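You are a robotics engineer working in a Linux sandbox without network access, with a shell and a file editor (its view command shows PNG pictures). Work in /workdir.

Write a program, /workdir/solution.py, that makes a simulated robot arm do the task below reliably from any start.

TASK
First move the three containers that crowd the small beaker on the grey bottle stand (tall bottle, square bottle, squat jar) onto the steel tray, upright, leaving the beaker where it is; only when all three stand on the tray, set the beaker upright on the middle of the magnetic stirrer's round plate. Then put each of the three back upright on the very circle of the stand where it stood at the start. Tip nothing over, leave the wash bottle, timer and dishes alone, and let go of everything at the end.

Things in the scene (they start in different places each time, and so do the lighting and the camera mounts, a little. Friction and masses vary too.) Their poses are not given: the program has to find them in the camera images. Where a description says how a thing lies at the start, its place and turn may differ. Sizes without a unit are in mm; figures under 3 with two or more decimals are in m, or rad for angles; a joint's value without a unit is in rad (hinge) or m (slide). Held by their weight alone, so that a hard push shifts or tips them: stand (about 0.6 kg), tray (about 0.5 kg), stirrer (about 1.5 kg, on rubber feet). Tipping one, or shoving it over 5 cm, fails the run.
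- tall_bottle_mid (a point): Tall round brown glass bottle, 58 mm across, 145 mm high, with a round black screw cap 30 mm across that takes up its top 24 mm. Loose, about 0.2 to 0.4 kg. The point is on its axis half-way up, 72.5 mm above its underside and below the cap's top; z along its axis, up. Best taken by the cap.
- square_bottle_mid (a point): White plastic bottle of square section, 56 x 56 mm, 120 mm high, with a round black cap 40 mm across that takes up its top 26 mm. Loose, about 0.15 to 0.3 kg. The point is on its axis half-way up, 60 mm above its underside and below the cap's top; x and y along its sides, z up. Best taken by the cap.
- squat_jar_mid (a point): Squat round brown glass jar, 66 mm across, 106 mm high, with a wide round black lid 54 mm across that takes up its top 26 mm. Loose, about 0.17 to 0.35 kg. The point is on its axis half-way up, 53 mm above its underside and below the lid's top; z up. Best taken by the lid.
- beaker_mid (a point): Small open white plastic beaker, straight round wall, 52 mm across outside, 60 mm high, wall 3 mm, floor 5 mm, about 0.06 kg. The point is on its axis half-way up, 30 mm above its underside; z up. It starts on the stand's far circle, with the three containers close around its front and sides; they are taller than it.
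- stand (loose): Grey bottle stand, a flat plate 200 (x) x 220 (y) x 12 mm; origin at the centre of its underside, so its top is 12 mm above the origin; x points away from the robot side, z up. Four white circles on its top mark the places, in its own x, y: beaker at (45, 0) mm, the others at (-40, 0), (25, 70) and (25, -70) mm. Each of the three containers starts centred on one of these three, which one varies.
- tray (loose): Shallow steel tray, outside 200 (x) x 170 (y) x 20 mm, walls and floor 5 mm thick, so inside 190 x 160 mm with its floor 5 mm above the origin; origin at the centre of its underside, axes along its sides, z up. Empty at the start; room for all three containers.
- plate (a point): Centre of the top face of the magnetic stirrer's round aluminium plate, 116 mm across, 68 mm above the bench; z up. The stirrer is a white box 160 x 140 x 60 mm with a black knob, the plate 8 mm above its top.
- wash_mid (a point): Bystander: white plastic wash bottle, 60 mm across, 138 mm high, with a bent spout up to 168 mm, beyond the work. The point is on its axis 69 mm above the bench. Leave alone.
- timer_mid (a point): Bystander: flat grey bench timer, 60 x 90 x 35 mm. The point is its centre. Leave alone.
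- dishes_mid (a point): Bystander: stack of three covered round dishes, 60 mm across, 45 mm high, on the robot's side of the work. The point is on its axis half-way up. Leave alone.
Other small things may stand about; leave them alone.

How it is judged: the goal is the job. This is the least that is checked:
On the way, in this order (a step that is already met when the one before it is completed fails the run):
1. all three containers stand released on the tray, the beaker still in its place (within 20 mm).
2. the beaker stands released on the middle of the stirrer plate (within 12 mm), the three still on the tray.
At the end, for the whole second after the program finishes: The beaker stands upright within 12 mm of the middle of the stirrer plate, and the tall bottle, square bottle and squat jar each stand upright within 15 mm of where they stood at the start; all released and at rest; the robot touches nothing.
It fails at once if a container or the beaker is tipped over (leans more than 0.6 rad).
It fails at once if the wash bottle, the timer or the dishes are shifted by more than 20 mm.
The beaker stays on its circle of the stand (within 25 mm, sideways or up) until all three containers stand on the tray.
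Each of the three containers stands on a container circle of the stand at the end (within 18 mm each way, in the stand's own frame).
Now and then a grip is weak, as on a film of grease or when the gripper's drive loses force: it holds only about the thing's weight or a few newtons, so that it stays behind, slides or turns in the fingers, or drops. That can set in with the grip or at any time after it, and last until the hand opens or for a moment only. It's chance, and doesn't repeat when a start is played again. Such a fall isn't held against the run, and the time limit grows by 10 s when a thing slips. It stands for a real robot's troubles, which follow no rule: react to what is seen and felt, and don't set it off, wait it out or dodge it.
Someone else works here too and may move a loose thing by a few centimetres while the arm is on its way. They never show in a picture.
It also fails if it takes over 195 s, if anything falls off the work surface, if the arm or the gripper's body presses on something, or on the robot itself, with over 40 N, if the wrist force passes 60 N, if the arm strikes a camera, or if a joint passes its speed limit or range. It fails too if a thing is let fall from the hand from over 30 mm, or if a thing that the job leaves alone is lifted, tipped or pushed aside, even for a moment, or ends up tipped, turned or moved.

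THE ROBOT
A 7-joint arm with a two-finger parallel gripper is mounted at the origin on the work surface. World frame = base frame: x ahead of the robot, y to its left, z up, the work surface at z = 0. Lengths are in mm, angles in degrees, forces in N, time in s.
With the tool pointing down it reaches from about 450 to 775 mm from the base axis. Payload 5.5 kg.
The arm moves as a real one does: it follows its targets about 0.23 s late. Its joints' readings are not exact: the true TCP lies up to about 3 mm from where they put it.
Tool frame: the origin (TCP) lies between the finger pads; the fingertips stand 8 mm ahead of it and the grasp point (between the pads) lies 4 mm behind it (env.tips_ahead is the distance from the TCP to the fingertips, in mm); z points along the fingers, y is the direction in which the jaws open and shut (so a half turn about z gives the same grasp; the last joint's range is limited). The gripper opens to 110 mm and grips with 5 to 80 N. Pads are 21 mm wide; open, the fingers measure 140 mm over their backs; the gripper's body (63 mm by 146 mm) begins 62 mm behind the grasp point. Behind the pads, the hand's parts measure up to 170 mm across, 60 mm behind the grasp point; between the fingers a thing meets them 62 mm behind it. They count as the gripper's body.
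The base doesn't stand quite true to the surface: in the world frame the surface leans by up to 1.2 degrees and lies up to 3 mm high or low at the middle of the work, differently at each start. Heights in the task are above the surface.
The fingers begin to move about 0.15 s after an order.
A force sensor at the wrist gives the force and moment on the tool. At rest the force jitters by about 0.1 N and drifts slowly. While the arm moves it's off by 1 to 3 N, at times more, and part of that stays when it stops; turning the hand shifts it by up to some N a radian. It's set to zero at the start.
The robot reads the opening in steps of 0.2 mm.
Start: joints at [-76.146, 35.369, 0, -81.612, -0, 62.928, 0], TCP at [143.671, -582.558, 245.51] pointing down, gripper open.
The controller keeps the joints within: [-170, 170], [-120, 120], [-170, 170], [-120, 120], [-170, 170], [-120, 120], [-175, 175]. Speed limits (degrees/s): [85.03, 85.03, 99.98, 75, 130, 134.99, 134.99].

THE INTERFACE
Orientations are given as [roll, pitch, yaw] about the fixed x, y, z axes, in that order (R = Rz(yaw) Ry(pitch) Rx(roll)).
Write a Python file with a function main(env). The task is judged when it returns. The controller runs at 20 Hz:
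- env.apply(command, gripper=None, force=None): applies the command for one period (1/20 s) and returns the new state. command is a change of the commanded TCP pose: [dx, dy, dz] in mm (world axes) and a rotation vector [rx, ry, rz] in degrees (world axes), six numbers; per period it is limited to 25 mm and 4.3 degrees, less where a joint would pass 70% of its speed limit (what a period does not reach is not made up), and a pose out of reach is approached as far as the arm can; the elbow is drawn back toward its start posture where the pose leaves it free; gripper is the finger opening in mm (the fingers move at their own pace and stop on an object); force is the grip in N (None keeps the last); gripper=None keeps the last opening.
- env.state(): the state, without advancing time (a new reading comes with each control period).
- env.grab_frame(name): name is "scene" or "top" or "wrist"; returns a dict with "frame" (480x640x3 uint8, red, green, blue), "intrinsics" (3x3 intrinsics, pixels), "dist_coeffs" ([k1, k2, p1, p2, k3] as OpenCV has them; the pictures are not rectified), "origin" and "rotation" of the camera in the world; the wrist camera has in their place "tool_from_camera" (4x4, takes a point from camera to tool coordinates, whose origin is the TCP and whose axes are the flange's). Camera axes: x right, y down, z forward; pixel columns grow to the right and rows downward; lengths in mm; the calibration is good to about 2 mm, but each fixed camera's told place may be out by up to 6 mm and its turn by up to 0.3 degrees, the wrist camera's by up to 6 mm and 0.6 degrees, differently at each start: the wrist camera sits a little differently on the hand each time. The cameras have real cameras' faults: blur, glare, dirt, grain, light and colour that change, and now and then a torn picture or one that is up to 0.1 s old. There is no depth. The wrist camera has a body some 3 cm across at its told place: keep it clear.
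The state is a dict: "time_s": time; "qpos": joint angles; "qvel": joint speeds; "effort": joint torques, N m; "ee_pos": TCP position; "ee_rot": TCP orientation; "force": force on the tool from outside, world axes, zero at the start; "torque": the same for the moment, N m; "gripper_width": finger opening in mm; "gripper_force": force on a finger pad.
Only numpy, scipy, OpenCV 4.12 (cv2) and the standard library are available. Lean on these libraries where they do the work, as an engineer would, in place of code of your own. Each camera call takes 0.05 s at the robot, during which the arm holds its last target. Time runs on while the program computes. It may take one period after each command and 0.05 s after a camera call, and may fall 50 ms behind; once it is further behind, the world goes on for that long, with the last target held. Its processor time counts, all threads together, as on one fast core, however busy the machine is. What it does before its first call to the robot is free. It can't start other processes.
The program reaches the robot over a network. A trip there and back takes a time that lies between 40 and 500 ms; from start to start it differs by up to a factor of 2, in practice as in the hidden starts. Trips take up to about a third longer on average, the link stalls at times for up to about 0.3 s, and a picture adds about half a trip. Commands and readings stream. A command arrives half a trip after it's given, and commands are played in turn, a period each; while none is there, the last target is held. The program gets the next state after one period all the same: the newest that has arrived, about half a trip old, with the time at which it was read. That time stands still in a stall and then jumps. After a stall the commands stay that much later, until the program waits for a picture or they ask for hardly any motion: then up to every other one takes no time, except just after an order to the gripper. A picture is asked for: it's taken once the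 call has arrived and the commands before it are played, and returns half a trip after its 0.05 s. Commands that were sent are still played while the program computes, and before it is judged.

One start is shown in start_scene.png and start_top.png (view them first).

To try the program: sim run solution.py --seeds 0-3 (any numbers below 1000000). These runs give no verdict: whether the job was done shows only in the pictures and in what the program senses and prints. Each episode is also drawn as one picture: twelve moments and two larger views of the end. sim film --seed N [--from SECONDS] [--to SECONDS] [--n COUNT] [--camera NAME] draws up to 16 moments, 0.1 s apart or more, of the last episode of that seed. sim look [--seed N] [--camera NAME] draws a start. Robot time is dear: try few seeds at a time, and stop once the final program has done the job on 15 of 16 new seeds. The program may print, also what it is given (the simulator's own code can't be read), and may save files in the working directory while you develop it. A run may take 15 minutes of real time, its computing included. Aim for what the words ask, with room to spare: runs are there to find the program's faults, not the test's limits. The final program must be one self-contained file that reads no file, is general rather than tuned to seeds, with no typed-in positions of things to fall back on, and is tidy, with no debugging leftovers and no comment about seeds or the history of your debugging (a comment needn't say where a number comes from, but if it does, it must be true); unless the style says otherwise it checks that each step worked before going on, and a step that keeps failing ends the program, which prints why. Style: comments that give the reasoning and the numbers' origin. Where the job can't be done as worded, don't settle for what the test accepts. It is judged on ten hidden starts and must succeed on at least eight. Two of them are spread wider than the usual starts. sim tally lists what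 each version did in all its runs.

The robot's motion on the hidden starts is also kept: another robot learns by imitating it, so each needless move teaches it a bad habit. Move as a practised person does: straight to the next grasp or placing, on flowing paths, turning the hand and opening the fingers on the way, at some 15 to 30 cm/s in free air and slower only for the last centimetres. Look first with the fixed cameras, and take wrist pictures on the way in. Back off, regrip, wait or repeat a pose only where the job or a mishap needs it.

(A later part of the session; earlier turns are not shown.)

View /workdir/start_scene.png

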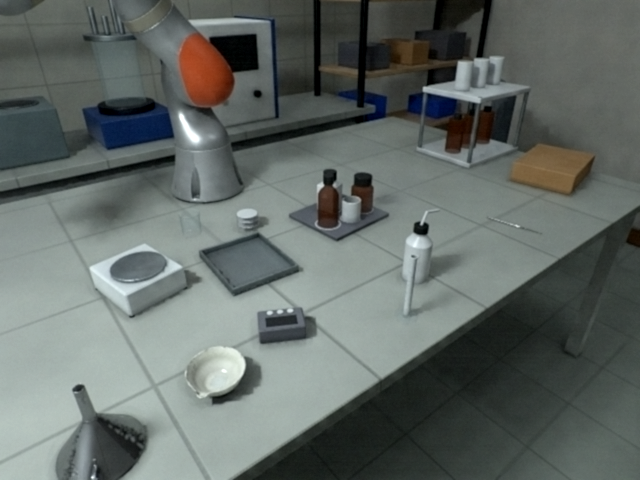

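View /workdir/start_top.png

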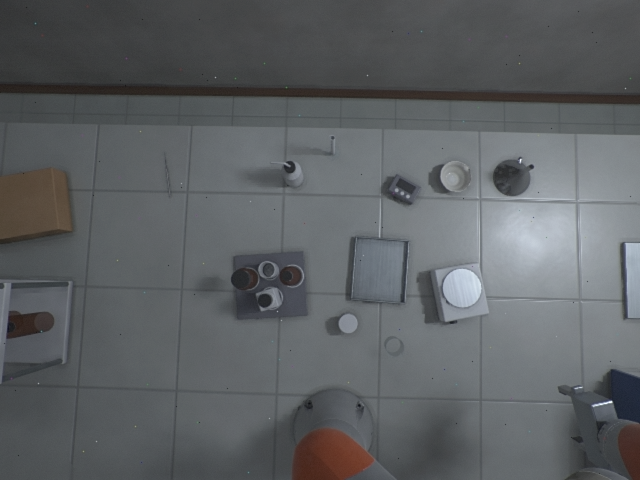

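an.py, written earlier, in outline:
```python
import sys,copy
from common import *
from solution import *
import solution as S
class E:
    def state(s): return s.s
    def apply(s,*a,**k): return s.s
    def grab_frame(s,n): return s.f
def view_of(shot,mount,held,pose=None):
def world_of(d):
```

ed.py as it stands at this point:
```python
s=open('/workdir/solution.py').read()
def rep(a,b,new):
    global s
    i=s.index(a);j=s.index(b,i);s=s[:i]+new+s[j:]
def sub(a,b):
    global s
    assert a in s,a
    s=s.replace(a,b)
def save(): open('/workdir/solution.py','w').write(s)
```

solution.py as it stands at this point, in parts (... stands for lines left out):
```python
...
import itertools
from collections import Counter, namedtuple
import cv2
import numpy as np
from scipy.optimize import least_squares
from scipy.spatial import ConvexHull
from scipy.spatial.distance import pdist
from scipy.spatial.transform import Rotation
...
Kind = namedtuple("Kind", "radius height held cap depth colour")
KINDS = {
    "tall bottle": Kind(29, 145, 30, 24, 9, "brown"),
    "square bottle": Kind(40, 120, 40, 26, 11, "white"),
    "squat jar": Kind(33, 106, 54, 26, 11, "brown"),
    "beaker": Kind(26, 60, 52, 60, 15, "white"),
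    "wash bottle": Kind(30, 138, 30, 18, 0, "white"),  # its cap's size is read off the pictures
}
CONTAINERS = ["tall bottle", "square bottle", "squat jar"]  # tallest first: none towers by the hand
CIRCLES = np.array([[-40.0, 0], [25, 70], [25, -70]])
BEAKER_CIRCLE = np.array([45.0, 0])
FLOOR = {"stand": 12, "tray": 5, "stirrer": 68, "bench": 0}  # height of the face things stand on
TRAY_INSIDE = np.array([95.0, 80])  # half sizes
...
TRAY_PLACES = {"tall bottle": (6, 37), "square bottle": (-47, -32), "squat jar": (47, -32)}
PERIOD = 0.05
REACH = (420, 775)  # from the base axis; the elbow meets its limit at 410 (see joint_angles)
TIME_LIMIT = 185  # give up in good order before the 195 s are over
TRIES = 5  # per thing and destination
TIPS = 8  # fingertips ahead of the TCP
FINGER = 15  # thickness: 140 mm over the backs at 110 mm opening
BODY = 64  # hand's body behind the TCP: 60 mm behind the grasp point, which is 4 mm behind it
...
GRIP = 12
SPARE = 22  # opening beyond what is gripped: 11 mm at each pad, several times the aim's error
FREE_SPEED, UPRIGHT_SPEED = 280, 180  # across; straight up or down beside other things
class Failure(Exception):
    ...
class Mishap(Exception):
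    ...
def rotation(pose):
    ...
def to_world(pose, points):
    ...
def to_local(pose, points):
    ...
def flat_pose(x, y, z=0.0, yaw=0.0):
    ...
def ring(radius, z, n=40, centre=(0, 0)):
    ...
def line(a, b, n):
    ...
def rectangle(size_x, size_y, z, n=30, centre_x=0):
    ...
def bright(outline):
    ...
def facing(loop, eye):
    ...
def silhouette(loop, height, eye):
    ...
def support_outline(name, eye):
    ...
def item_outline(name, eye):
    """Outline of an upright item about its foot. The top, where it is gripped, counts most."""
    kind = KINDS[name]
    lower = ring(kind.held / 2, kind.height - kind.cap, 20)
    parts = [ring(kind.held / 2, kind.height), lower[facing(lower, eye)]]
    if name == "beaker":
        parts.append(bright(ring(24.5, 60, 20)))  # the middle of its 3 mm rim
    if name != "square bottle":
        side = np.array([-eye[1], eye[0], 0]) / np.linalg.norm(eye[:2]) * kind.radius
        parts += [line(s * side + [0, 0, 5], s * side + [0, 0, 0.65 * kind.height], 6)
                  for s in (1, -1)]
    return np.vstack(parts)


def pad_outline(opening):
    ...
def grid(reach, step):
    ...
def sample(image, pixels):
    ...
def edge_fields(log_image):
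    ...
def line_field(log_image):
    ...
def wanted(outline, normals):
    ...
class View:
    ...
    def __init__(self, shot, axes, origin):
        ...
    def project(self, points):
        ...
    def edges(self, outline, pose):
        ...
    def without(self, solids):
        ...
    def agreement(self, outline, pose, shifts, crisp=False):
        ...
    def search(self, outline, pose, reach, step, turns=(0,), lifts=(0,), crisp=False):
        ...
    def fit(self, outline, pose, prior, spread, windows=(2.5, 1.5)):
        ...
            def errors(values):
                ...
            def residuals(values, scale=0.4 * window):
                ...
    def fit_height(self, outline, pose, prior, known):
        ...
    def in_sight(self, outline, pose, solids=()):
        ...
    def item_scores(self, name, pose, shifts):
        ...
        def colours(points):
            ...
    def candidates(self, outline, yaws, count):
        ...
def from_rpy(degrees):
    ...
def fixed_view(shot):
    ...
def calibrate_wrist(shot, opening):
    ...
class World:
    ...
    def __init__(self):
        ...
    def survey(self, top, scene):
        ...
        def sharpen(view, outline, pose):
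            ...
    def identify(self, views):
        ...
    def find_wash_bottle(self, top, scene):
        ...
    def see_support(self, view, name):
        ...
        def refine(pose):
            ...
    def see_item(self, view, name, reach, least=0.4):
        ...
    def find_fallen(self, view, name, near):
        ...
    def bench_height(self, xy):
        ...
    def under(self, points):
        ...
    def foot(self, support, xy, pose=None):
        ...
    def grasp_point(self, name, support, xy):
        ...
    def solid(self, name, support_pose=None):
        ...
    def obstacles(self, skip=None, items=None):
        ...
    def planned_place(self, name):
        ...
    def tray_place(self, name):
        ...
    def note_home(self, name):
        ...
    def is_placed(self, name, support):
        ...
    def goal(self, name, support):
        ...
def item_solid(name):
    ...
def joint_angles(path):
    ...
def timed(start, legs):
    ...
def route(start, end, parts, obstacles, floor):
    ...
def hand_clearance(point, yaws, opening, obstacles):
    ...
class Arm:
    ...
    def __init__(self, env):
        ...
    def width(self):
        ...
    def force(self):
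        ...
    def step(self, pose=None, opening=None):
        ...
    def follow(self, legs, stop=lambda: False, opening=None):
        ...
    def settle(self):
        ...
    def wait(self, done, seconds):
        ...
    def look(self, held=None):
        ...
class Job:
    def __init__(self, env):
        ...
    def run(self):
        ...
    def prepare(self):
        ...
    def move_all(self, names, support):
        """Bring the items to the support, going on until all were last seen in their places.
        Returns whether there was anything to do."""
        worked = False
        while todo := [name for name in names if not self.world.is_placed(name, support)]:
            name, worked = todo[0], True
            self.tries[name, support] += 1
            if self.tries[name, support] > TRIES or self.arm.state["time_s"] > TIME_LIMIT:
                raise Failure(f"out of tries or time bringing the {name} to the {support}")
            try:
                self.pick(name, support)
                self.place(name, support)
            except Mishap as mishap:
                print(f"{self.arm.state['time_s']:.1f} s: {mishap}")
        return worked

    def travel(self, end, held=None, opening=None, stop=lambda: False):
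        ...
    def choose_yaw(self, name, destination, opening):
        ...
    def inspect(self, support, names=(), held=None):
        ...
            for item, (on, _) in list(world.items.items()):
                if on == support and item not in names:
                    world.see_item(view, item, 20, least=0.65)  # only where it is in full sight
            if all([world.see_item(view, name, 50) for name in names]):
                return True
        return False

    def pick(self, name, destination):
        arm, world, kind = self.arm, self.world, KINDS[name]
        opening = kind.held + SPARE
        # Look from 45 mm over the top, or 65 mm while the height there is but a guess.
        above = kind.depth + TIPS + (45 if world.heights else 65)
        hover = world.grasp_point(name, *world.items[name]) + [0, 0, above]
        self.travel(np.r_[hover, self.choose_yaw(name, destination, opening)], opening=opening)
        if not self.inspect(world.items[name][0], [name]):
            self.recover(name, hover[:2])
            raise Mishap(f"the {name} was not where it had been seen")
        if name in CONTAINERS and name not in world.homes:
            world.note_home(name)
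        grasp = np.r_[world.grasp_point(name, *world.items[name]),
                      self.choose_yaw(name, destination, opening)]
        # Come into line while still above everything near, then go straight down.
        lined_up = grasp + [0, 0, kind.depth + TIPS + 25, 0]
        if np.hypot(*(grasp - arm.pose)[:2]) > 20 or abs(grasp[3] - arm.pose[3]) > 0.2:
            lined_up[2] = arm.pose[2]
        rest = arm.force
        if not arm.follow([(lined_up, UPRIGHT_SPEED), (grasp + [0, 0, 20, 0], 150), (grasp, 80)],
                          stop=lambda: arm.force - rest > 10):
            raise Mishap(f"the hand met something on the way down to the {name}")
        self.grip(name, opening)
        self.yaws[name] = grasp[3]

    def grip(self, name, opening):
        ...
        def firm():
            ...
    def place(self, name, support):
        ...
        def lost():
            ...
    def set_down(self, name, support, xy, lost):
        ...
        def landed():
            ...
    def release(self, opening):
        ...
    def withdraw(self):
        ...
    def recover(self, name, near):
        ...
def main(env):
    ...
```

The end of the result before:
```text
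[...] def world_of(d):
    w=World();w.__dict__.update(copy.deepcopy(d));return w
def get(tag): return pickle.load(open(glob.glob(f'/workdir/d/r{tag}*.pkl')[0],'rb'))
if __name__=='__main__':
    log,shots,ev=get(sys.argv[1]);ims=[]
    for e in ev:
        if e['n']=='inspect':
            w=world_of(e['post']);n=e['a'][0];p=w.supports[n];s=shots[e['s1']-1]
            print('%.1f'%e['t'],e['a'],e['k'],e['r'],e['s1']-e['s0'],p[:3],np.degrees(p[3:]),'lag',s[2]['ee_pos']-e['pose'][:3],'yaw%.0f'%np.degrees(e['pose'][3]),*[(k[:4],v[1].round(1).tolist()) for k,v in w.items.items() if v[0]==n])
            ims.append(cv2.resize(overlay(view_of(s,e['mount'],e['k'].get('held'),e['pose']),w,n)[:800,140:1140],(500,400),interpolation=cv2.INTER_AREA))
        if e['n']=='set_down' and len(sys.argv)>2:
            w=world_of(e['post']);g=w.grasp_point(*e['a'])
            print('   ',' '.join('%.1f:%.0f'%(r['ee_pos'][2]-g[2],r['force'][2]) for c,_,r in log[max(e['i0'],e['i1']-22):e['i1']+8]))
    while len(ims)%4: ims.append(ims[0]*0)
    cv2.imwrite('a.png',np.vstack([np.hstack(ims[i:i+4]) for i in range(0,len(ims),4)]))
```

```bash
cd /workdir && python3 an.py 455_-8 ; python3 su.py 455_-8; python3 - <<'E'
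from an import *
log,shots,ev=get('455_-8')
print(ev[-1]['post']['homes'],ev[-1]['post']['heights'])
print(ev[0]['post']['items'])
E
```

View /workdir/a.png

```text
4.9 ['stand', ['tall bottle']] {} True 1 [ 652.3 -178.7   -5.1] [-0.   0.1 -7.5] lag [-0.4 -0.3  1. ] yaw131 ('beak', [45.1, -1.0]) ('tall', [-37.7, -5.2]) ('squa', [24.9, 68.3]) ('squa', [25.0, -67.5])
10.5 ['tray'] {'held': 'tall bottle'} True 1 [496.2 367.7   1.4] [0.6 0.3 0.6] lag [-0.  -0.3  1. ] yaw131
12.2 ['tray'] {'held': 'tall bottle'} True 1 [496.6 367.6   1.6] [0.6 0.3 0.6] lag [0.5 0.2 1.1] yaw131
15.8 ['stand', ['square bottle']] {} True 1 [ 651.7 -178.8   -5.4] [-0.   0.1 -7.4] lag [-0.3  0.8  1.1] yaw137 ('beak', [45.0, -0.7]) ('squa', [24.5, 69.1]) ('squa', [25.0, -67.5])
20.5 ['tray'] {'held': 'square bottle'} True 1 [496.9 366.9   1.4] [0.6 0.3 0.5] lag [ 0.  -0.2  0.8] yaw137 ('tall', [6.0, 37.4])
21.9 ['tray'] {'held': 'square bottle'} True 1 [497.4 366.6   1. ] [0.6 0.3 0.5] lag [-0.1 -0.1  0.3] yaw137 ('tall', [6.0, 37.4])
25.8 ['stand', ['squat jar']] {} True 1 [ 652.8 -179.1   -5.1] [-0.   0.1 -7.3] lag [-0.2  0.6  0.9] yaw137 ('beak', [45.0, -1.4]) ('squa', [25.7, -71.6])
31.0 ['tray'] {'held': 'squat jar'} True 1 [497.3 367.8   1.1] [0.7 0.3 0.5] lag [-0.  -0.3  1.1] yaw137 ('tall', [6.0, 37.4]) ('squa', [-47.5, -31.7])
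32.3 ['tray'] {'held': 'squat jar'} True 1 [497.7 367.9   1.1] [0.7 0.3 0.4] lag [0.4 0.2 1.5] yaw137 ('tall', [6.0, 37.4]) ('squa', [-47.5, -31.7])
35.9 ['stand', ['beaker']] {} True 1 [ 652.1 -178.8   -4.7] [ 0.1  0.  -7.3] lag [-0.2  0.7  1. ] yaw137 ('beak', [45.2, -1.3])
39.8 ['stirrer'] {'held': 'beaker'} True 1 [696.  122.6  -1.6] [-0.2  0.6 -5.9] lag [-0.1 -1.1  1.3] yaw137
41.2 ['stirrer'] {'held': 'beaker'} True 1 [696.6 122.7  -1.6] [-0.2  0.7 -5.9] lag [0.4 0.  1.5] yaw137
43.7 ['tray', ['squat jar']] {} True 1 [497.2 368.    1.1] [0.7 0.3 0.4] lag [ 0.5 -0.6  1.2] yaw137 ('tall', [6.0, 37.4]) ('squa', [-47.5, -31.7]) ('squa', [46.6, -31.0])
48.9 ['stand'] {'held': 'squat jar'} True 1 [ 652.7 -179.3   -4.5] [ 0.1  0.  -7.4] lag [-0.1  0.1  0.1] yaw137
50.3 ['stand'] {'held': 'squat jar'} True 1 [ 652.6 -179.1   -4.5] [ 0.1  0.  -7.5] lag [-0.1  0.1  0.4] yaw137
54.1 ['tray', ['square bottle']] {} True 1 [497.  367.1   1.1] [0.7 0.3 0.6] lag [ 0.3 -0.9  1.2] yaw137 ('tall', [6.0, 37.4]) ('squa', [-47.2, -31.9])
58.8 ['stand'] {'held': 'square bottle'} True 1 [ 651.7 -178.7   -4.5] [ 0.1  0.  -7.4] lag [-0.2  0.3  1. ] yaw137 ('squa', [25.8, -71.8])
60.1 ['stand'] {'held': 'square bottle'} True 1 [ 651.9 -179.    -4.5] [ 0.1  0.  -7.5] lag [ 0.3 -0.1  1.5] yaw137 ('squa', [25.8, -71.8])
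63.7 ['tray', ['tall bottle']] {} True 1 [496.  367.6   1.1] [0.7 0.3 0.6] lag [ 0.3 -0.9  1.2] yaw131 ('tall', [6.1, 36.8])
69.0 ['stand'] {'held': 'tall bottle'} True 1 [ 652.2 -179.2   -4.5] [ 0.1  0.  -7.3] lag [-0.1  0.1  1.2] yaw131 ('squa', [25.8, -71.8]) ('squa', [24.6, 69.3])
70.3 ['stand'] {'held': 'tall bottle'} True 1 [ 652.8 -179.2   -4.5] [ 0.1  0.  -7.4] lag [0.2 0.  1. ] yaw131 ('squa', [25.8, -71.8]) ('squa', [24.6, 69.3])
72.3 ['stand', ['tall bottle', 'square bottle', 'squat jar']] {} True 1 [ 652.  -178.8   -4.5] [ 0.1  0.  -7.4] lag [-0.1 -0.2  0.4] yaw131 ('squa', [22.8, -61.7]) ('squa', [24.8, 68.5]) ('tall', [-38.2, -3.0])
73.7 ['stand', ['squat jar']] {} True 1 [ 652.8 -179.1   -4.5] [ 0.1  0.  -7.3] lag [-0.3  0.5  1.4] yaw137 ('squa', [26.6, -72.0]) ('squa', [24.8, 68.5]) ('tall', [-38.2, -3.0])
76.5 ['stand'] {'held': 'squat jar'} True 1 [ 652.7 -179.2   -4.5] [ 0.1  0.  -7.4] lag [-0.1  0.   0.7] yaw137 ('squa', [24.8, 68.5]) ('tall', [-38.2, -3.0])
77.8 ['stand'] {'held': 'squat jar'} True 1 [ 653.4 -178.8   -4.5] [ 0.1  0.  -7.3] lag [ 0.2 -0.2  1.5] yaw137 ('squa', [24.8, 68.5]) ('tall', [-38.2, -3.0])
80.0 ['stand', ['tall bottle', 'square bottle', 'squat jar']] {} True 1 [ 652.2 -178.8   -4.5] [ 0.1  0.  -7.4] lag [ 0.3 -0.7  0.7] yaw137 ('squa', [24.7, 68.5]) ('tall', [-38.2, -3.4]) ('squa', [24.8, -64.4])
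81.7 ['stand', ['squat jar']] {} True 1 [ 652.9 -179.6   -4.5] [ 0.1  0.  -7.4] lag [-0.2  0.4  1.2] yaw137 ('squa', [24.7, 68.5]) ('tall', [-38.2, -3.4]) ('squa', [26.4, -71.5])
84.5 ['stand'] {'held': 'squat jar'} True 1 [ 652.6 -179.5   -4.5] [ 0.1  0.  -7.4] lag [-0.1  0.   1. ] yaw137 ('squa', [24.7, 68.5]) ('tall', [-38.2, -3.4])
85.8 ['stand'] {'held': 'squat jar'} True 1 [ 653.  -179.3   -4.5] [ 0.1  0.  -7.4] lag [ 0.2 -0.3  1.3] yaw137 ('squa', [24.7, 68.5]) ('tall', [-38.2, -3.4])
88.0 ['stand', ['tall bottle', 'square bottle', 'squat jar']] {} True 1 [ 652.1 -178.8   -4.5] [ 0.1  0.  -7.4] lag [ 0.2 -0.4  0.5] yaw137 ('squa', [24.7, 68.5]) ('tall', [-38.1, -3.1]) ('squa', [24.3, -64.3])
89.5 ['stand', ['squat jar']] {} True 1 [ 652.8 -179.2   -4.5] [ 0.1  0.  -7.4] lag [-0.3  0.5  1.3] yaw137 ('squa', [24.7, 68.5]) ('tall', [-38.1, -3.1]) ('squa', [26.0, -71.6])
92.3 ['stand'] {'held': 'squat jar'} True 1 [ 652.7 -179.3   -4.5] [ 0.1  0.  -7.4] lag [-0.1  0.   0.8] yaw137 ('squa', [24.7, 68.5]) ('tall', [-38.1, -3.1])
93.6 ['stand'] {'held': 'squat jar'} True 1 [ 653.1 -179.3   -4.5] [ 0.1  0.  -7.4] lag [ 0.3 -0.3  1.4] yaw137 ('squa', [24.7, 68.5]) ('tall', [-38.1, -3.1])
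95.8 ['stand', ['tall bottle', 'square bottle', 'squat jar']] {} True 1 [ 652.2 -178.9   -4.5] [ 0.1  0.  -7.4] lag [ 0.2 -0.4  0.5] yaw137 ('squa', [24.6, 68.5]) ('tall', [-38.3, -3.1]) ('squa', [23.8, -61.5])
97.2 ['stand', ['squat jar']] {} True 1 [ 652.7 -179.2   -4.5] [ 0.1  0.  -7.3] lag [-0.3  0.5  1.3] yaw137 ('squa', [24.6, 68.5]) ('tall', [-38.3, -3.1]) ('squa', [26.3, -71.6])
100.1 ['stand'] {'held': 'squat jar'} True 1 [ 652.6 -179.3   -4.5] [ 0.1  0.  -7.4] lag [-0.1  0.1  1.1] yaw137 ('squa', [24.6, 68.5]) ('tall', [-38.3, -3.1])
101.5 ['stand'] {'held': 'squat jar'} True 1 [ 653.2 -179.    -4.5] [ 0.1  0.  -7.2] lag [ 0.1 -0.2  1.8] yaw137 ('squa', [24.6, 68.5]) ('tall', [-38.3, -3.1])
103.6 ['stand', ['tall bottle', 'square bottle', 'squat jar']] {} True 1 [ 652.1 -178.7   -4.5] [ 0.1  0.  -7.4] lag [ 0.1 -0.3  0.5] yaw137 ('squa', [24.7, 68.5]) ('tall', [-38.1, -3.1]) ('squa', [24.2, -64.3])
== 455_-8 seed 102: ran (105.05 s,  ["upsets: ['tray was moved 26 mm at 9.4 s']"] False
  upset at [  27.5 -105.4  226.7] 252.0
  contact -0.4..2.3 -1.4..-0.1 1.2..1.8 0.9..1.8 -1.2..0.6 0.6..1.5 -0.6..0.7 -0.2..1.7 -0.2..0.8 -0.3..0.5 -0.1..2.4
  lag 0.5/1.0 0.3/1.0 0.5/1.1 0.8/1.1 0.2/0.8 0.1/0.3 0.6/0.9 0.3/1.1 0.5/1.5 0.7/1.0 1.1/1.3 0.4/1.5 0.8/1.2 0.2/0.1 0.1/0.4 0.9/1.2 0.4/1.0 0.3/1.5 0.9/1.2 0.1/1.2 0.2/1.0 0.2/0.4 0.6/1.4 0.1/0.7 0.3/1.5 0.8/0.7 0.5/1.2 0.1/1.0 0.4/1.3 0.4/0.5 0.5/1.3 0.1/0.8 0.4/1.4 0.5/0.5 0.5/1.3 0.1/1.1 0.2/1.8 0.4/0.5
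  yaws [130, 136, 136, 136, 136, 136, 130, 136, 136, 136, 136] widths [29.568, 39.872, 53.760000000000005, 51.519999999999996, 53.760000000000005, 39.648, 29.568, 53.760000000000005, 53.760000000000005, 53.760000000000005, 53.760000000000005] rtt 0.2
  final-home [0.1 1.2] [ 0.1 -0.6] [-1.5  7.4] ('stirrer', array([-0.2, -0.1]))
{'tall bottle': array([-38.2,  -4.2]), 'square bottle': array([24.5, 69.1]), 'squat jar': array([ 25.7, -71.6])} {'stand': [np.float64(-5.059056718178767), np.float64(-5.666455153989711), np.float64(-4.18461034309608), np.float64(-4.327894948347463), np.float64(-4.539024203305355)], 'tray': [np.float64(1.3949915533280874), np.float64(1.8269021115290178), np.float64(0.26779445531611207), np.float64(0.6265934095842765), np.float64(1.1041168119275215)], 'stirrer': [np.float64(-1.60524643135552), np.float64(-1.5270964811612957)]}
{'beaker': ('stand', array([45.,  0.])), 'tall bottle': ('stand', array([-35. ,  -2.5])), 'square bottle': ('stand', array([22.5, 72.5])), 'squat jar': ('stand', array([ 25. , -67.5]))}
```

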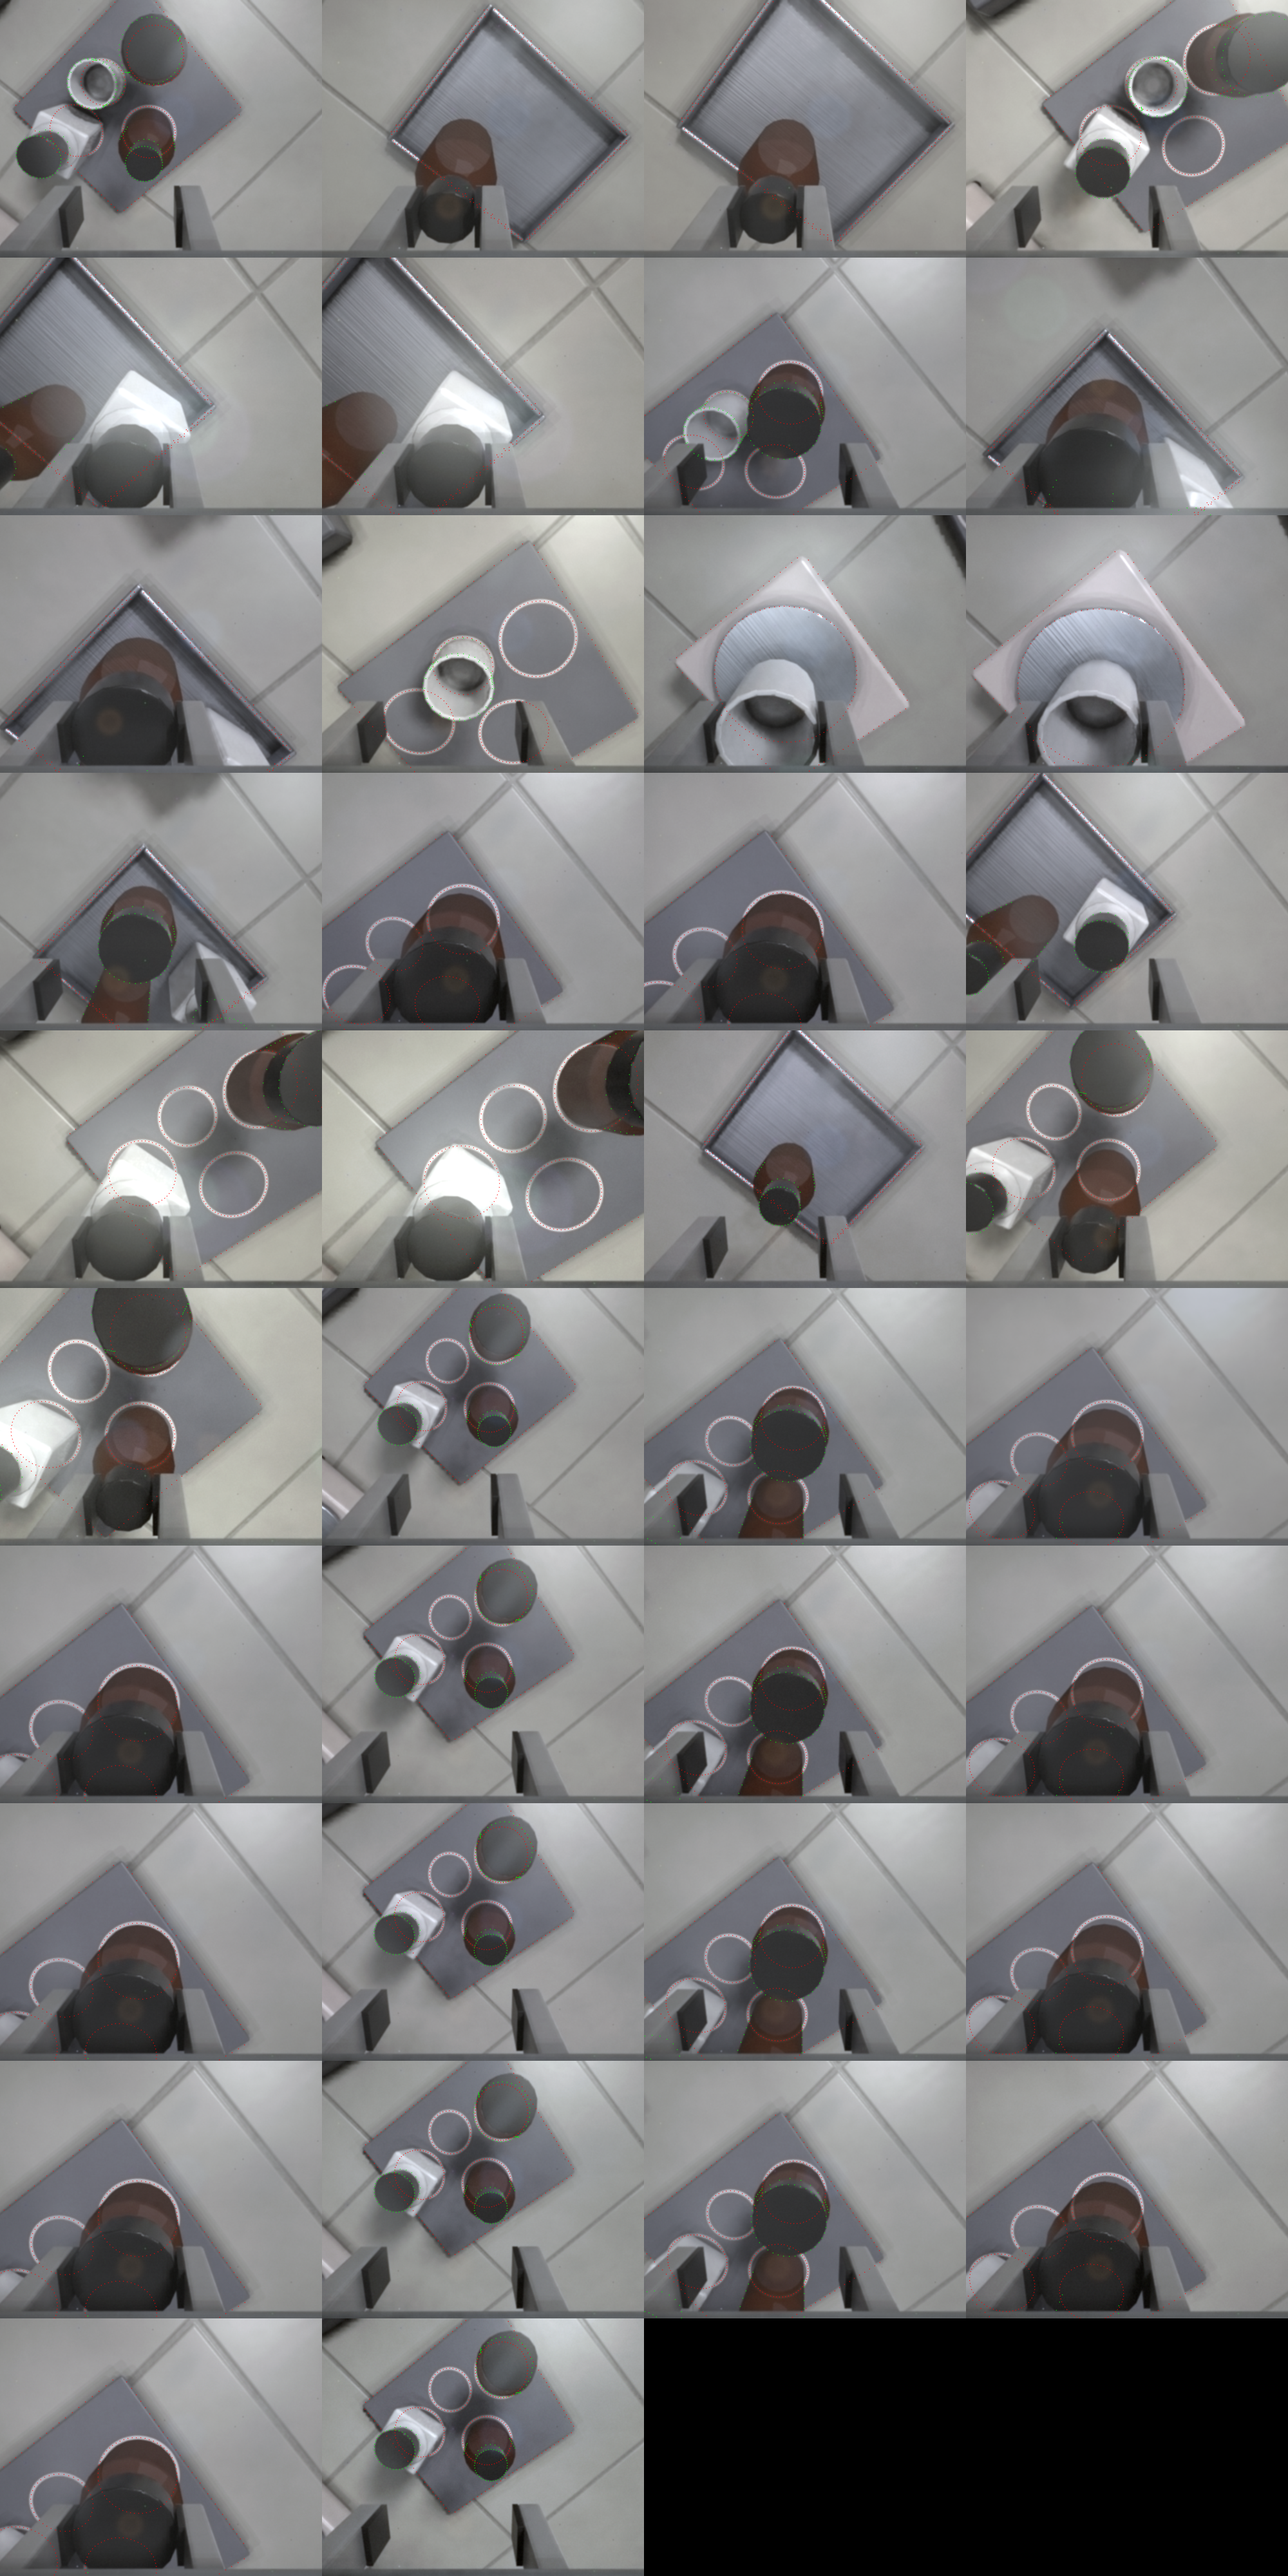

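```bash
cd /workdir && cat rp2.py; ls old | head -40; cat common.py | head -60; python3 - <<'E'
from an import *
log,shots,ev=get('455_-8')
ims=[]
for e in [e for e in ev if e['n']=='inspect' and len(e['a'])>1 and len(e['a'][1])==3][:2]+[e for e in ev if e['n']=='inspect'][:1]:
    s=shots[e['s1']-1]; v=view_of(s,e['mount'],None,e['pose']); w=world_of(e['post'])
    im=cv2.undistort(s[1]['frame'],v.K,s[1]['dist_coeffs'])[...,::-1]
    foot=w.foot('stand',(25.9,-71.7)); print(to_local(foot,v.origin))
    c=v.project(to_world(foot,[0,0,90])).astype(int)
    x0,y0=c[0]-70,max(c[1]-70,0)
    im=cv2.resize(im[y0:y0+140,x0:x0+140],None,fx=4,fy=4,interpolation=cv2.INTER_CUBIC)
    for r,z,col in((27,106,(0,255,0)),(33,69,(0,0,255)),(33,0,(255,0,0))):
        for p in v.project(to_world(foot,ring(r,z,30)[:,:3])): cv2.circle(im,tuple(((p-[x0,y0]+.5)*4).astype(int)),1,col,-1)
    ims.append(im)
cv2.imwrite('a.png',np.hstack(ims))
E
```

View /workdir/a.png

```text
from an import *
import time
from multiprocessing import Pool
cv2.setNumThreads(1)
def one(f):
    log,shots,ev=pickle.load(open(f,'rb'));w=None;o={}
    if 'heights' not in ev[0]['post']: return ''
    ofit=View.fit;last=[]
    def fit(self,*a,**k):
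        r=ofit(self,*a,**k); last.append(r[1]); return r
    View.fit=fit;T=[];ms=1
    for e in ev:
        if e['n']!='inspect': continue
        old=w;w=world_of(e['pre']);w.heights={}
        if old: w.supports,w.heights={**w.supports,**old.supports},old.heights
        n=e['a'][0];t0=time.time();v=view_of(shots[e['s1']-1],e['mount'],e['k'].get('held'),e['pose'])
        ok=w.see_support(v,n);T.append(time.time()-t0);o.setdefault(n,[]).append((ok,last[-1],*w.supports[n][:3]))
        nm=e['a'][1] if len(e['a'])>1 else None
        if nm:
            for q in([nm] if isinstance(nm,str) else nm): ms=min(ms,last[-1] if w.see_item(v,q,50) else 0)
    View.fit=ofit
    s=f[-18:]+' ms%d item%.2f'%(1000*np.mean(T),ms)
    for n,a in o.items():
        a=np.array(a,float);s+=' |%s %s sh%.2f dxy%.1f dz0 %.1f %s'%(n,'FAIL' if not a[:,0].all() else '',a[:,1].min(),np.linalg.norm(a[:,2:4]-np.median(a[:,2:4],0),axis=1).max(),a[0,4]-a[-1,4],np.round(w.heights[n],0).astype(int))
    return s
with Pool(4) as p: print('\n'.join(x for x in p.map(one,sys.argv[1:]) if x))
r431_-5_1216.pkl
r443_23_1239.pkl
r446_16_1234.pkl
r449_42_1225.pkl
r449_8_1235.pkl
r453_23_1237.pkl
r456_14_1223.pkl
r461_11_1238.pkl
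r462_14_1240.pkl
r464_0_1214.pkl
r466_25_1234.pkl
r466_32_1229.pkl
r473_31_1238.pkl
r486_34_1229.pkl
r495_14_1240.pkl
r500_4_1245.pkl
r501_5_1229.pkl
r501_5_1229x.pkl
import pickle,glob,cv2,numpy as np
def load():
    fs=sorted(glob.glob('/workdir/d/p*.pkl'),key=lambda f:int(f.split('/p')[1].split('_')[0]))
    return [pickle.load(open(f,'rb')) for f in fs]
def overlay(v,w,n):
    import solution as S
    im=cv2.resize(v.rgb if hasattr(v,'rgb') else np.clip((np.exp(v.log)*1.15-.15)*140,0,255).astype(np.uint8),None,fx=2,fy=2)[:,:,::-1].copy()
    def dr(p,c):
        for u in v.project(p)*2+.5: cv2.circle(im,(int(round(u[0])),int(round(u[1]))),1,c,-1)
    if n!='bench':
        p=w.supports[n]; dr(S.to_world(p,S.support_outline(n,S.to_local(p,v.origin))[:,:3]),(0,0,255))
    for i,(s,xy) in w.items.items():
        if s==n:
            f=w.foot(s,xy); dr(S.to_world(f,S.item_outline(i,S.to_local(f,v.origin))[:,:3]),(0,255,0))
    return im
[-10.4  34.6 390.8]
[ -5.5  35.5 391.5]
[-19.2   7.5 359.9]
```

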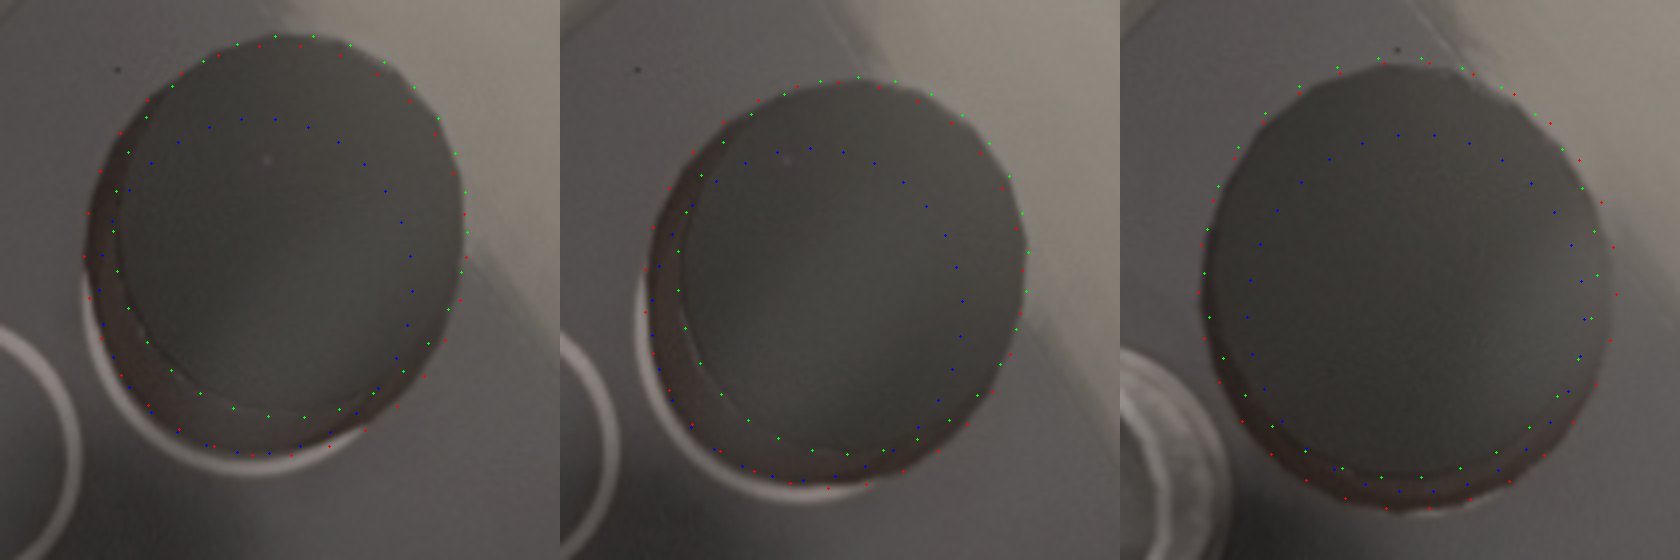

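```bash
cd /workdir && cp d/r455_-8*.pkl old/ && cat > it.py <<'E'
from an import *
import solution as S
from multiprocessing import Pool
cv2.setNumThreads(1)
old=S.item_outline
def mk(n,steep):
    def new(name,eye):
        kind=KINDS[name]; o=old(name,eye)
        if kind.colour!='brown' or np.hypot(*eye[:2])>steep*eye[2]: return o
        sh=0.65*kind.height
        rim=ring(kind.radius,sh,n)
        if np.hypot(*eye[:2])>2*kind.radius: rim=silhouette(rim,sh,eye)
        else: o=o[:-12]
        ray=rim[:,:3]-eye
        at=eye[:2]+ray[:,:2]*((kind.height-eye[2])/ray[:,2:])
        return np.vstack([o,rim[np.hypot(*at.T)>kind.held/2+1]])
    return new
V={'old':old,'a':mk(24,.2),'b':mk(24,9),'c':mk(40,.2),'d':mk(40,9)}
def one(f):
    log,shots,ev=pickle.load(open(f,'rb'));out=[]
    if 'heights' not in ev[0]['post']: return []
    ofit=View.fit;last=[]
    def fit(self,*a,**k):
        r=ofit(self,*a,**k); last.append(r[1]); return r
    View.fit=fit
    for e in ev:
        if e['n']!='inspect' or not e['r']: continue
        n=e['a'][0];nm=e['a'][1] if len(e['a'])>1 else [];nm=[nm] if isinstance(nm,str) else nm
        v=view_of(shots[e['s1']-1],e['mount'],e['k'].get('held'),e['pose'])
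        for q in('tall bottle','squat jar'):
            if e['post']['items'].get(q,[0])[0]!=n: continue
            homes=ev[-1]['post']['homes']
            firstpick=q not in e['pre']['homes']
            if n=='stand' and firstpick:
                ee=[x for x in ev if x['n']=='inspect' and len(x['a'])>1 and x['a'][1] in(q,[q])]
                if not ee: continue
                truth=ee[0]['post']['items'][q][1]
            elif n=='stand': truth=homes[q]
            else: truth=e['post']['items'][q][1]
            row=[]
            for k,fn in V.items():
                S.item_outline=fn;w=world_of(e['post']);w.items[q]=(n,e['pre']['items'][q][1])
                ok=w.see_item(v,q,50 if q in nm else 20,0.4 if q in nm else .65)
                row.append((ok,last[-1],np.linalg.norm(w.items[q][1]-truth)))
            out.append((f[-16:-4],round(e['t']),q,'side' if q not in nm else 'all' if len(nm)==3 else 'pick',row))
    View.fit=ofit
    return out
with Pool(4) as p: R=sum(p.map(one,sorted(glob.glob('old/r*.pkl'))),[])
for kind in('pick','all','side'):
  for q in('tall bottle','squat jar'):
    A=np.array([r[4] for r in R if r[3]==kind and r[2]==q],float)
    print(kind,q,len(A))
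    for i,k in enumerate(V):
        ok=A[:,i,0]>0
        if ok.any(): print('   ',k,'ok',ok.sum(),'share min %.2f med %.2f'%(A[ok,i,1].min(),np.median(A[ok,i,1])),'err med %.1f'%np.median(A[ok,i,2]),np.sort(A[ok,i,2])[-6:])
E
python3 it.py
```

```text
pick tall bottle 40
    old ok 40 share min 0.60 med 0.68 err med 0.0 [0.7 0.7 0.9 1.  1.4 1.5]
    a ok 40 share min 0.60 med 0.68 err med 0.0 [0.7 0.7 0.9 1.  1.4 1.5]
    b ok 40 share min 0.50 med 0.64 err med 0.2 [0.8 0.9 1.  1.1 1.3 1.5]
    c ok 40 share min 0.60 med 0.68 err med 0.0 [0.7 0.7 0.9 1.  1.4 1.5]
    d ok 40 share min 0.46 med 0.65 err med 0.3 [1.  1.1 1.1 1.2 1.3 1.5]
pick squat jar 31
    old ok 31 share min 0.54 med 0.66 err med 0.0 [0.  0.  0.3 0.6 0.7 1. ]
    a ok 31 share min 0.54 med 0.66 err med 0.0 [0.  0.  0.3 0.6 0.7 1. ]
    b ok 31 share min 0.55 med 0.68 err med 0.1 [0.4 0.4 0.6 0.7 0.8 1. ]
    c ok 31 share min 0.54 med 0.66 err med 0.0 [0.  0.  0.3 0.6 0.7 1. ]
    d ok 31 share min 0.51 med 0.70 err med 0.3 [0.6 0.7 0.8 0.8 1.2 1.6]
all tall bottle 5
    old ok 5 share min 0.62 med 0.68 err med 1.2 [0.8 1.1 1.2 1.2 1.3]
    a ok 5 share min 0.59 med 0.63 err med 1.3 [1.2 1.2 1.3 1.3 1.3]
    b ok 5 share min 0.59 med 0.63 err med 1.3 [1.2 1.2 1.3 1.3 1.3]
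    c ok 5 share min 0.62 med 0.65 err med 1.4 [1.3 1.4 1.4 1.5 1.6]
    d ok 5 share min 0.62 med 0.65 err med 1.4 [1.3 1.4 1.4 1.5 1.6]
all squat jar 5
    old ok 5 share min 0.48 med 0.50 err med 7.5 [ 7.3  7.5  7.5 10.3 10.3]
    a ok 5 share min 0.63 med 0.67 err med 0.6 [0.5 0.5 0.6 0.7 0.8]
    b ok 5 share min 0.63 med 0.67 err med 0.6 [0.5 0.5 0.6 0.7 0.8]
    c ok 5 share min 0.70 med 0.72 err med 0.6 [0.5 0.5 0.6 0.7 0.7]
    d ok 5 share min 0.70 med 0.72 err med 0.6 [0.5 0.5 0.6 0.7 0.7]
side tall bottle 92
    old ok 5 share min 0.66 med 0.69 err med 0.0 [0. 0. 0. 0. 0.]
    a ok 5 share min 0.66 med 0.69 err med 0.0 [0. 0. 0. 0. 0.]
    b ok 2 share min 0.70 med 0.71 err med 0.2 [0.1 0.2]
    c ok 5 share min 0.66 med 0.69 err med 0.0 [0. 0. 0. 0. 0.]
    d ok 2 share min 0.68 med 0.69 err med 0.3 [0.2 0.5]
side squat jar 94
    old ok 36 share min 0.65 med 0.72 err med 1.0 [1.6 1.6 1.7 1.7 1.9 2.2]
    a ok 41 share min 0.65 med 0.72 err med 0.9 [1.6 1.7 1.7 1.7 1.9 2.2]
    b ok 39 share min 0.66 med 0.77 err med 1.0 [1.6 1.6 1.7 1.7 1.7 2.2]
    c ok 41 share min 0.65 med 0.72 err med 1.0 [1.6 1.6 1.7 1.7 1.9 2.2]
    d ok 41 share min 0.66 med 0.77 err med 1.0 [1.5 1.6 1.6 1.6 1.7 1.8]
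```

```bash
cd /workdir && cp solution.py prev.py && python3 - <<'E'
from ed import *
import ed
sub('''    if name != "square bottle":
        side = np.array([-eye[1], eye[0], 0]) / np.linalg.norm(eye[:2]) * kind.radius
        parts += [line(s * side + [0, 0, 5], s * side + [0, 0, 0.65 * kind.height], 6)
                  for s in (1, -1)]
''','''    wall = 0.65 * kind.height  # in the pictures, the straight wall ends at about this height
    if kind.colour == "brown" and np.linalg.norm(eye[:2]) < 2.5 * kind.radius:
        # From overhead the black cap is faint against the dark glass, and the body's rim could
        # pass for it. So add as much of that rim as the cap does not hide.
        rim = silhouette(ring(kind.radius, wall), wall, eye)
        rays = rim[:, :3] - eye
        at_cap = eye[:2] + rays[:, :2] * (kind.height - eye[2]) / rays[:, 2:]
        parts.append(rim[np.linalg.norm(at_cap, axis=1) > kind.held / 2 + 1])
    elif name != "square bottle":
        side = np.array([-eye[1], eye[0], 0]) / np.linalg.norm(eye[:2]) * kind.radius
        parts += [line(s * side + [0, 0, 5], s * side + [0, 0, wall], 6) for s in (1, -1)]
''')
sub('''        Returns whether there was anything to do."""
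        worked = False
        while todo := [name for name in names if not self.world.is_placed(name, support)]:
            name, worked = todo[0], True
''','''        Returns whether anything was moved."""
        moved = False
        while todo := [name for name in names if not self.world.is_placed(name, support)]:
            name = todo[0]
''')
sub('''                self.pick(name, support)
                self.place(name, support)
''','''                if self.pick(name, support):
                    moved = True
                    self.place(name, support)
''')
sub("        return worked\n","        return moved\n")
sub('''    def pick(self, name, destination):
''','''    def pick(self, name, destination):
        """Take hold of an item; False if a close look shows it in its place after all."""
''')
sub('''            world.note_home(name)
''','''            world.note_home(name)
        if world.is_placed(name, destination):
            return False
''')
sub('''        self.yaws[name] = grasp[3]
''','''        self.yaws[name] = grasp[3]
        return True
''')
ed.save()
E
python3 - <<'E'
s=open('/workdir/it.py').read()
s=s.replace("V={'old':old,'a':mk(24,.2),'b':mk(24,9),'c':mk(40,.2),'d':mk(40,9)}","import prev\nV={'old':prev.item_outline,'new':old}")
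open('/workdir/it2.py','w').write(s)
E
python3 it2.py
cat > sv.py <<'E'
from an import *
import solution as S, prev as P
from multiprocessing import Pool
cv2.setNumThreads(1)
def one(f):
    log,shots,ev=pickle.load(open(f,'rb'))
    t=[s[1] for s in shots if s[0]=='top'][0];c=[s[1] for s in shots if s[0]=='scene'][0]
    r=[]
    for M in(P,S):
        w=M.World();ok=w.survey(M.fixed_view(t),M.fixed_view(c));r.append((ok,w))
    return f,r[0][0],r[1][0],max(np.abs(r[0][1].items[n][1]-r[1][1].items[n][1]).max() for n in CONTAINERS),max(np.abs(r[0][1].supports[n]-r[1][1].supports[n]).max() for n in r[0][1].supports)
with Pool(4) as p:
    for x in p.map(one,sorted(glob.glob('old/r*.pkl'))): print(*x)
E
python3 sv.py
```

```text
pick tall bottle 40
    old ok 40 share min 0.60 med 0.68 err med 0.0 [0.7 0.7 0.9 1.  1.4 1.5]
    new ok 40 share min 0.44 med 0.69 err med 0.0 [0.8 0.9 1.  1.  1.4 1.5]
pick squat jar 31
    old ok 31 share min 0.54 med 0.66 err med 0.0 [0.  0.  0.3 0.6 0.7 1. ]
    new ok 31 share min 0.50 med 0.77 err med 0.3 [0.6 0.7 0.8 1.1 1.2 1.3]
all tall bottle 5
    old ok 5 share min 0.62 med 0.68 err med 1.2 [0.8 1.1 1.2 1.2 1.3]
    new ok 5 share min 0.62 med 0.66 err med 1.5 [1.3 1.5 1.5 1.6 1.7]
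all squat jar 5
    old ok 5 share min 0.48 med 0.50 err med 7.5 [ 7.3  7.5  7.5 10.3 10.3]
    new ok 5 share min 0.70 med 0.72 err med 0.6 [0.5 0.5 0.6 0.7 0.7]
side tall bottle 92
    old ok 5 share min 0.66 med 0.69 err med 0.0 [0. 0. 0. 0. 0.]
    new ok 4 share min 0.69 med 0.71 err med 0.0 [0.  0.  0.  0.1]
side squat jar 94
    old ok 36 share min 0.65 med 0.72 err med 1.0 [1.6 1.6 1.7 1.7 1.9 2.2]
    new ok 42 share min 0.65 med 0.80 err med 1.0 [1.5 1.5 1.6 1.7 1.9 2.2]
old/r431_-5_1216.pkl True True 0.0 0.0
old/r443_23_1239.pkl True True 0.0 0.0
old/r446_16_1234.pkl True True 0.0 0.0
old/r449_42_1225.pkl True True 0.0 0.0
old/r449_8_1235.pkl True True 0.0 0.0
old/r453_23_1237.pkl True True 0.0 0.0
old/r455_-8_1245.pkl True True 0.0 0.0
old/r456_14_1223.pkl True True 0.0 0.0
old/r461_11_1238.pkl True True 0.0 0.0
old/r462_14_1240.pkl True True 0.0 0.0
old/r464_0_1214.pkl True True 0.0 0.0
old/r466_25_1234.pkl True True 0.0 0.0
old/r466_32_1229.pkl True True 0.0 0.0
old/r473_31_1238.pkl True True 0.0 0.0
old/r486_34_1229.pkl True True 0.0 0.0
old/r495_14_1240.pkl True True 0.0 0.0
old/r500_4_1245.pkl True True 0.0 0.0
old/r501_5_1229.pkl True True 0.0 0.0
old/r501_5_1229x.pkl True True 0.0 0.0
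```

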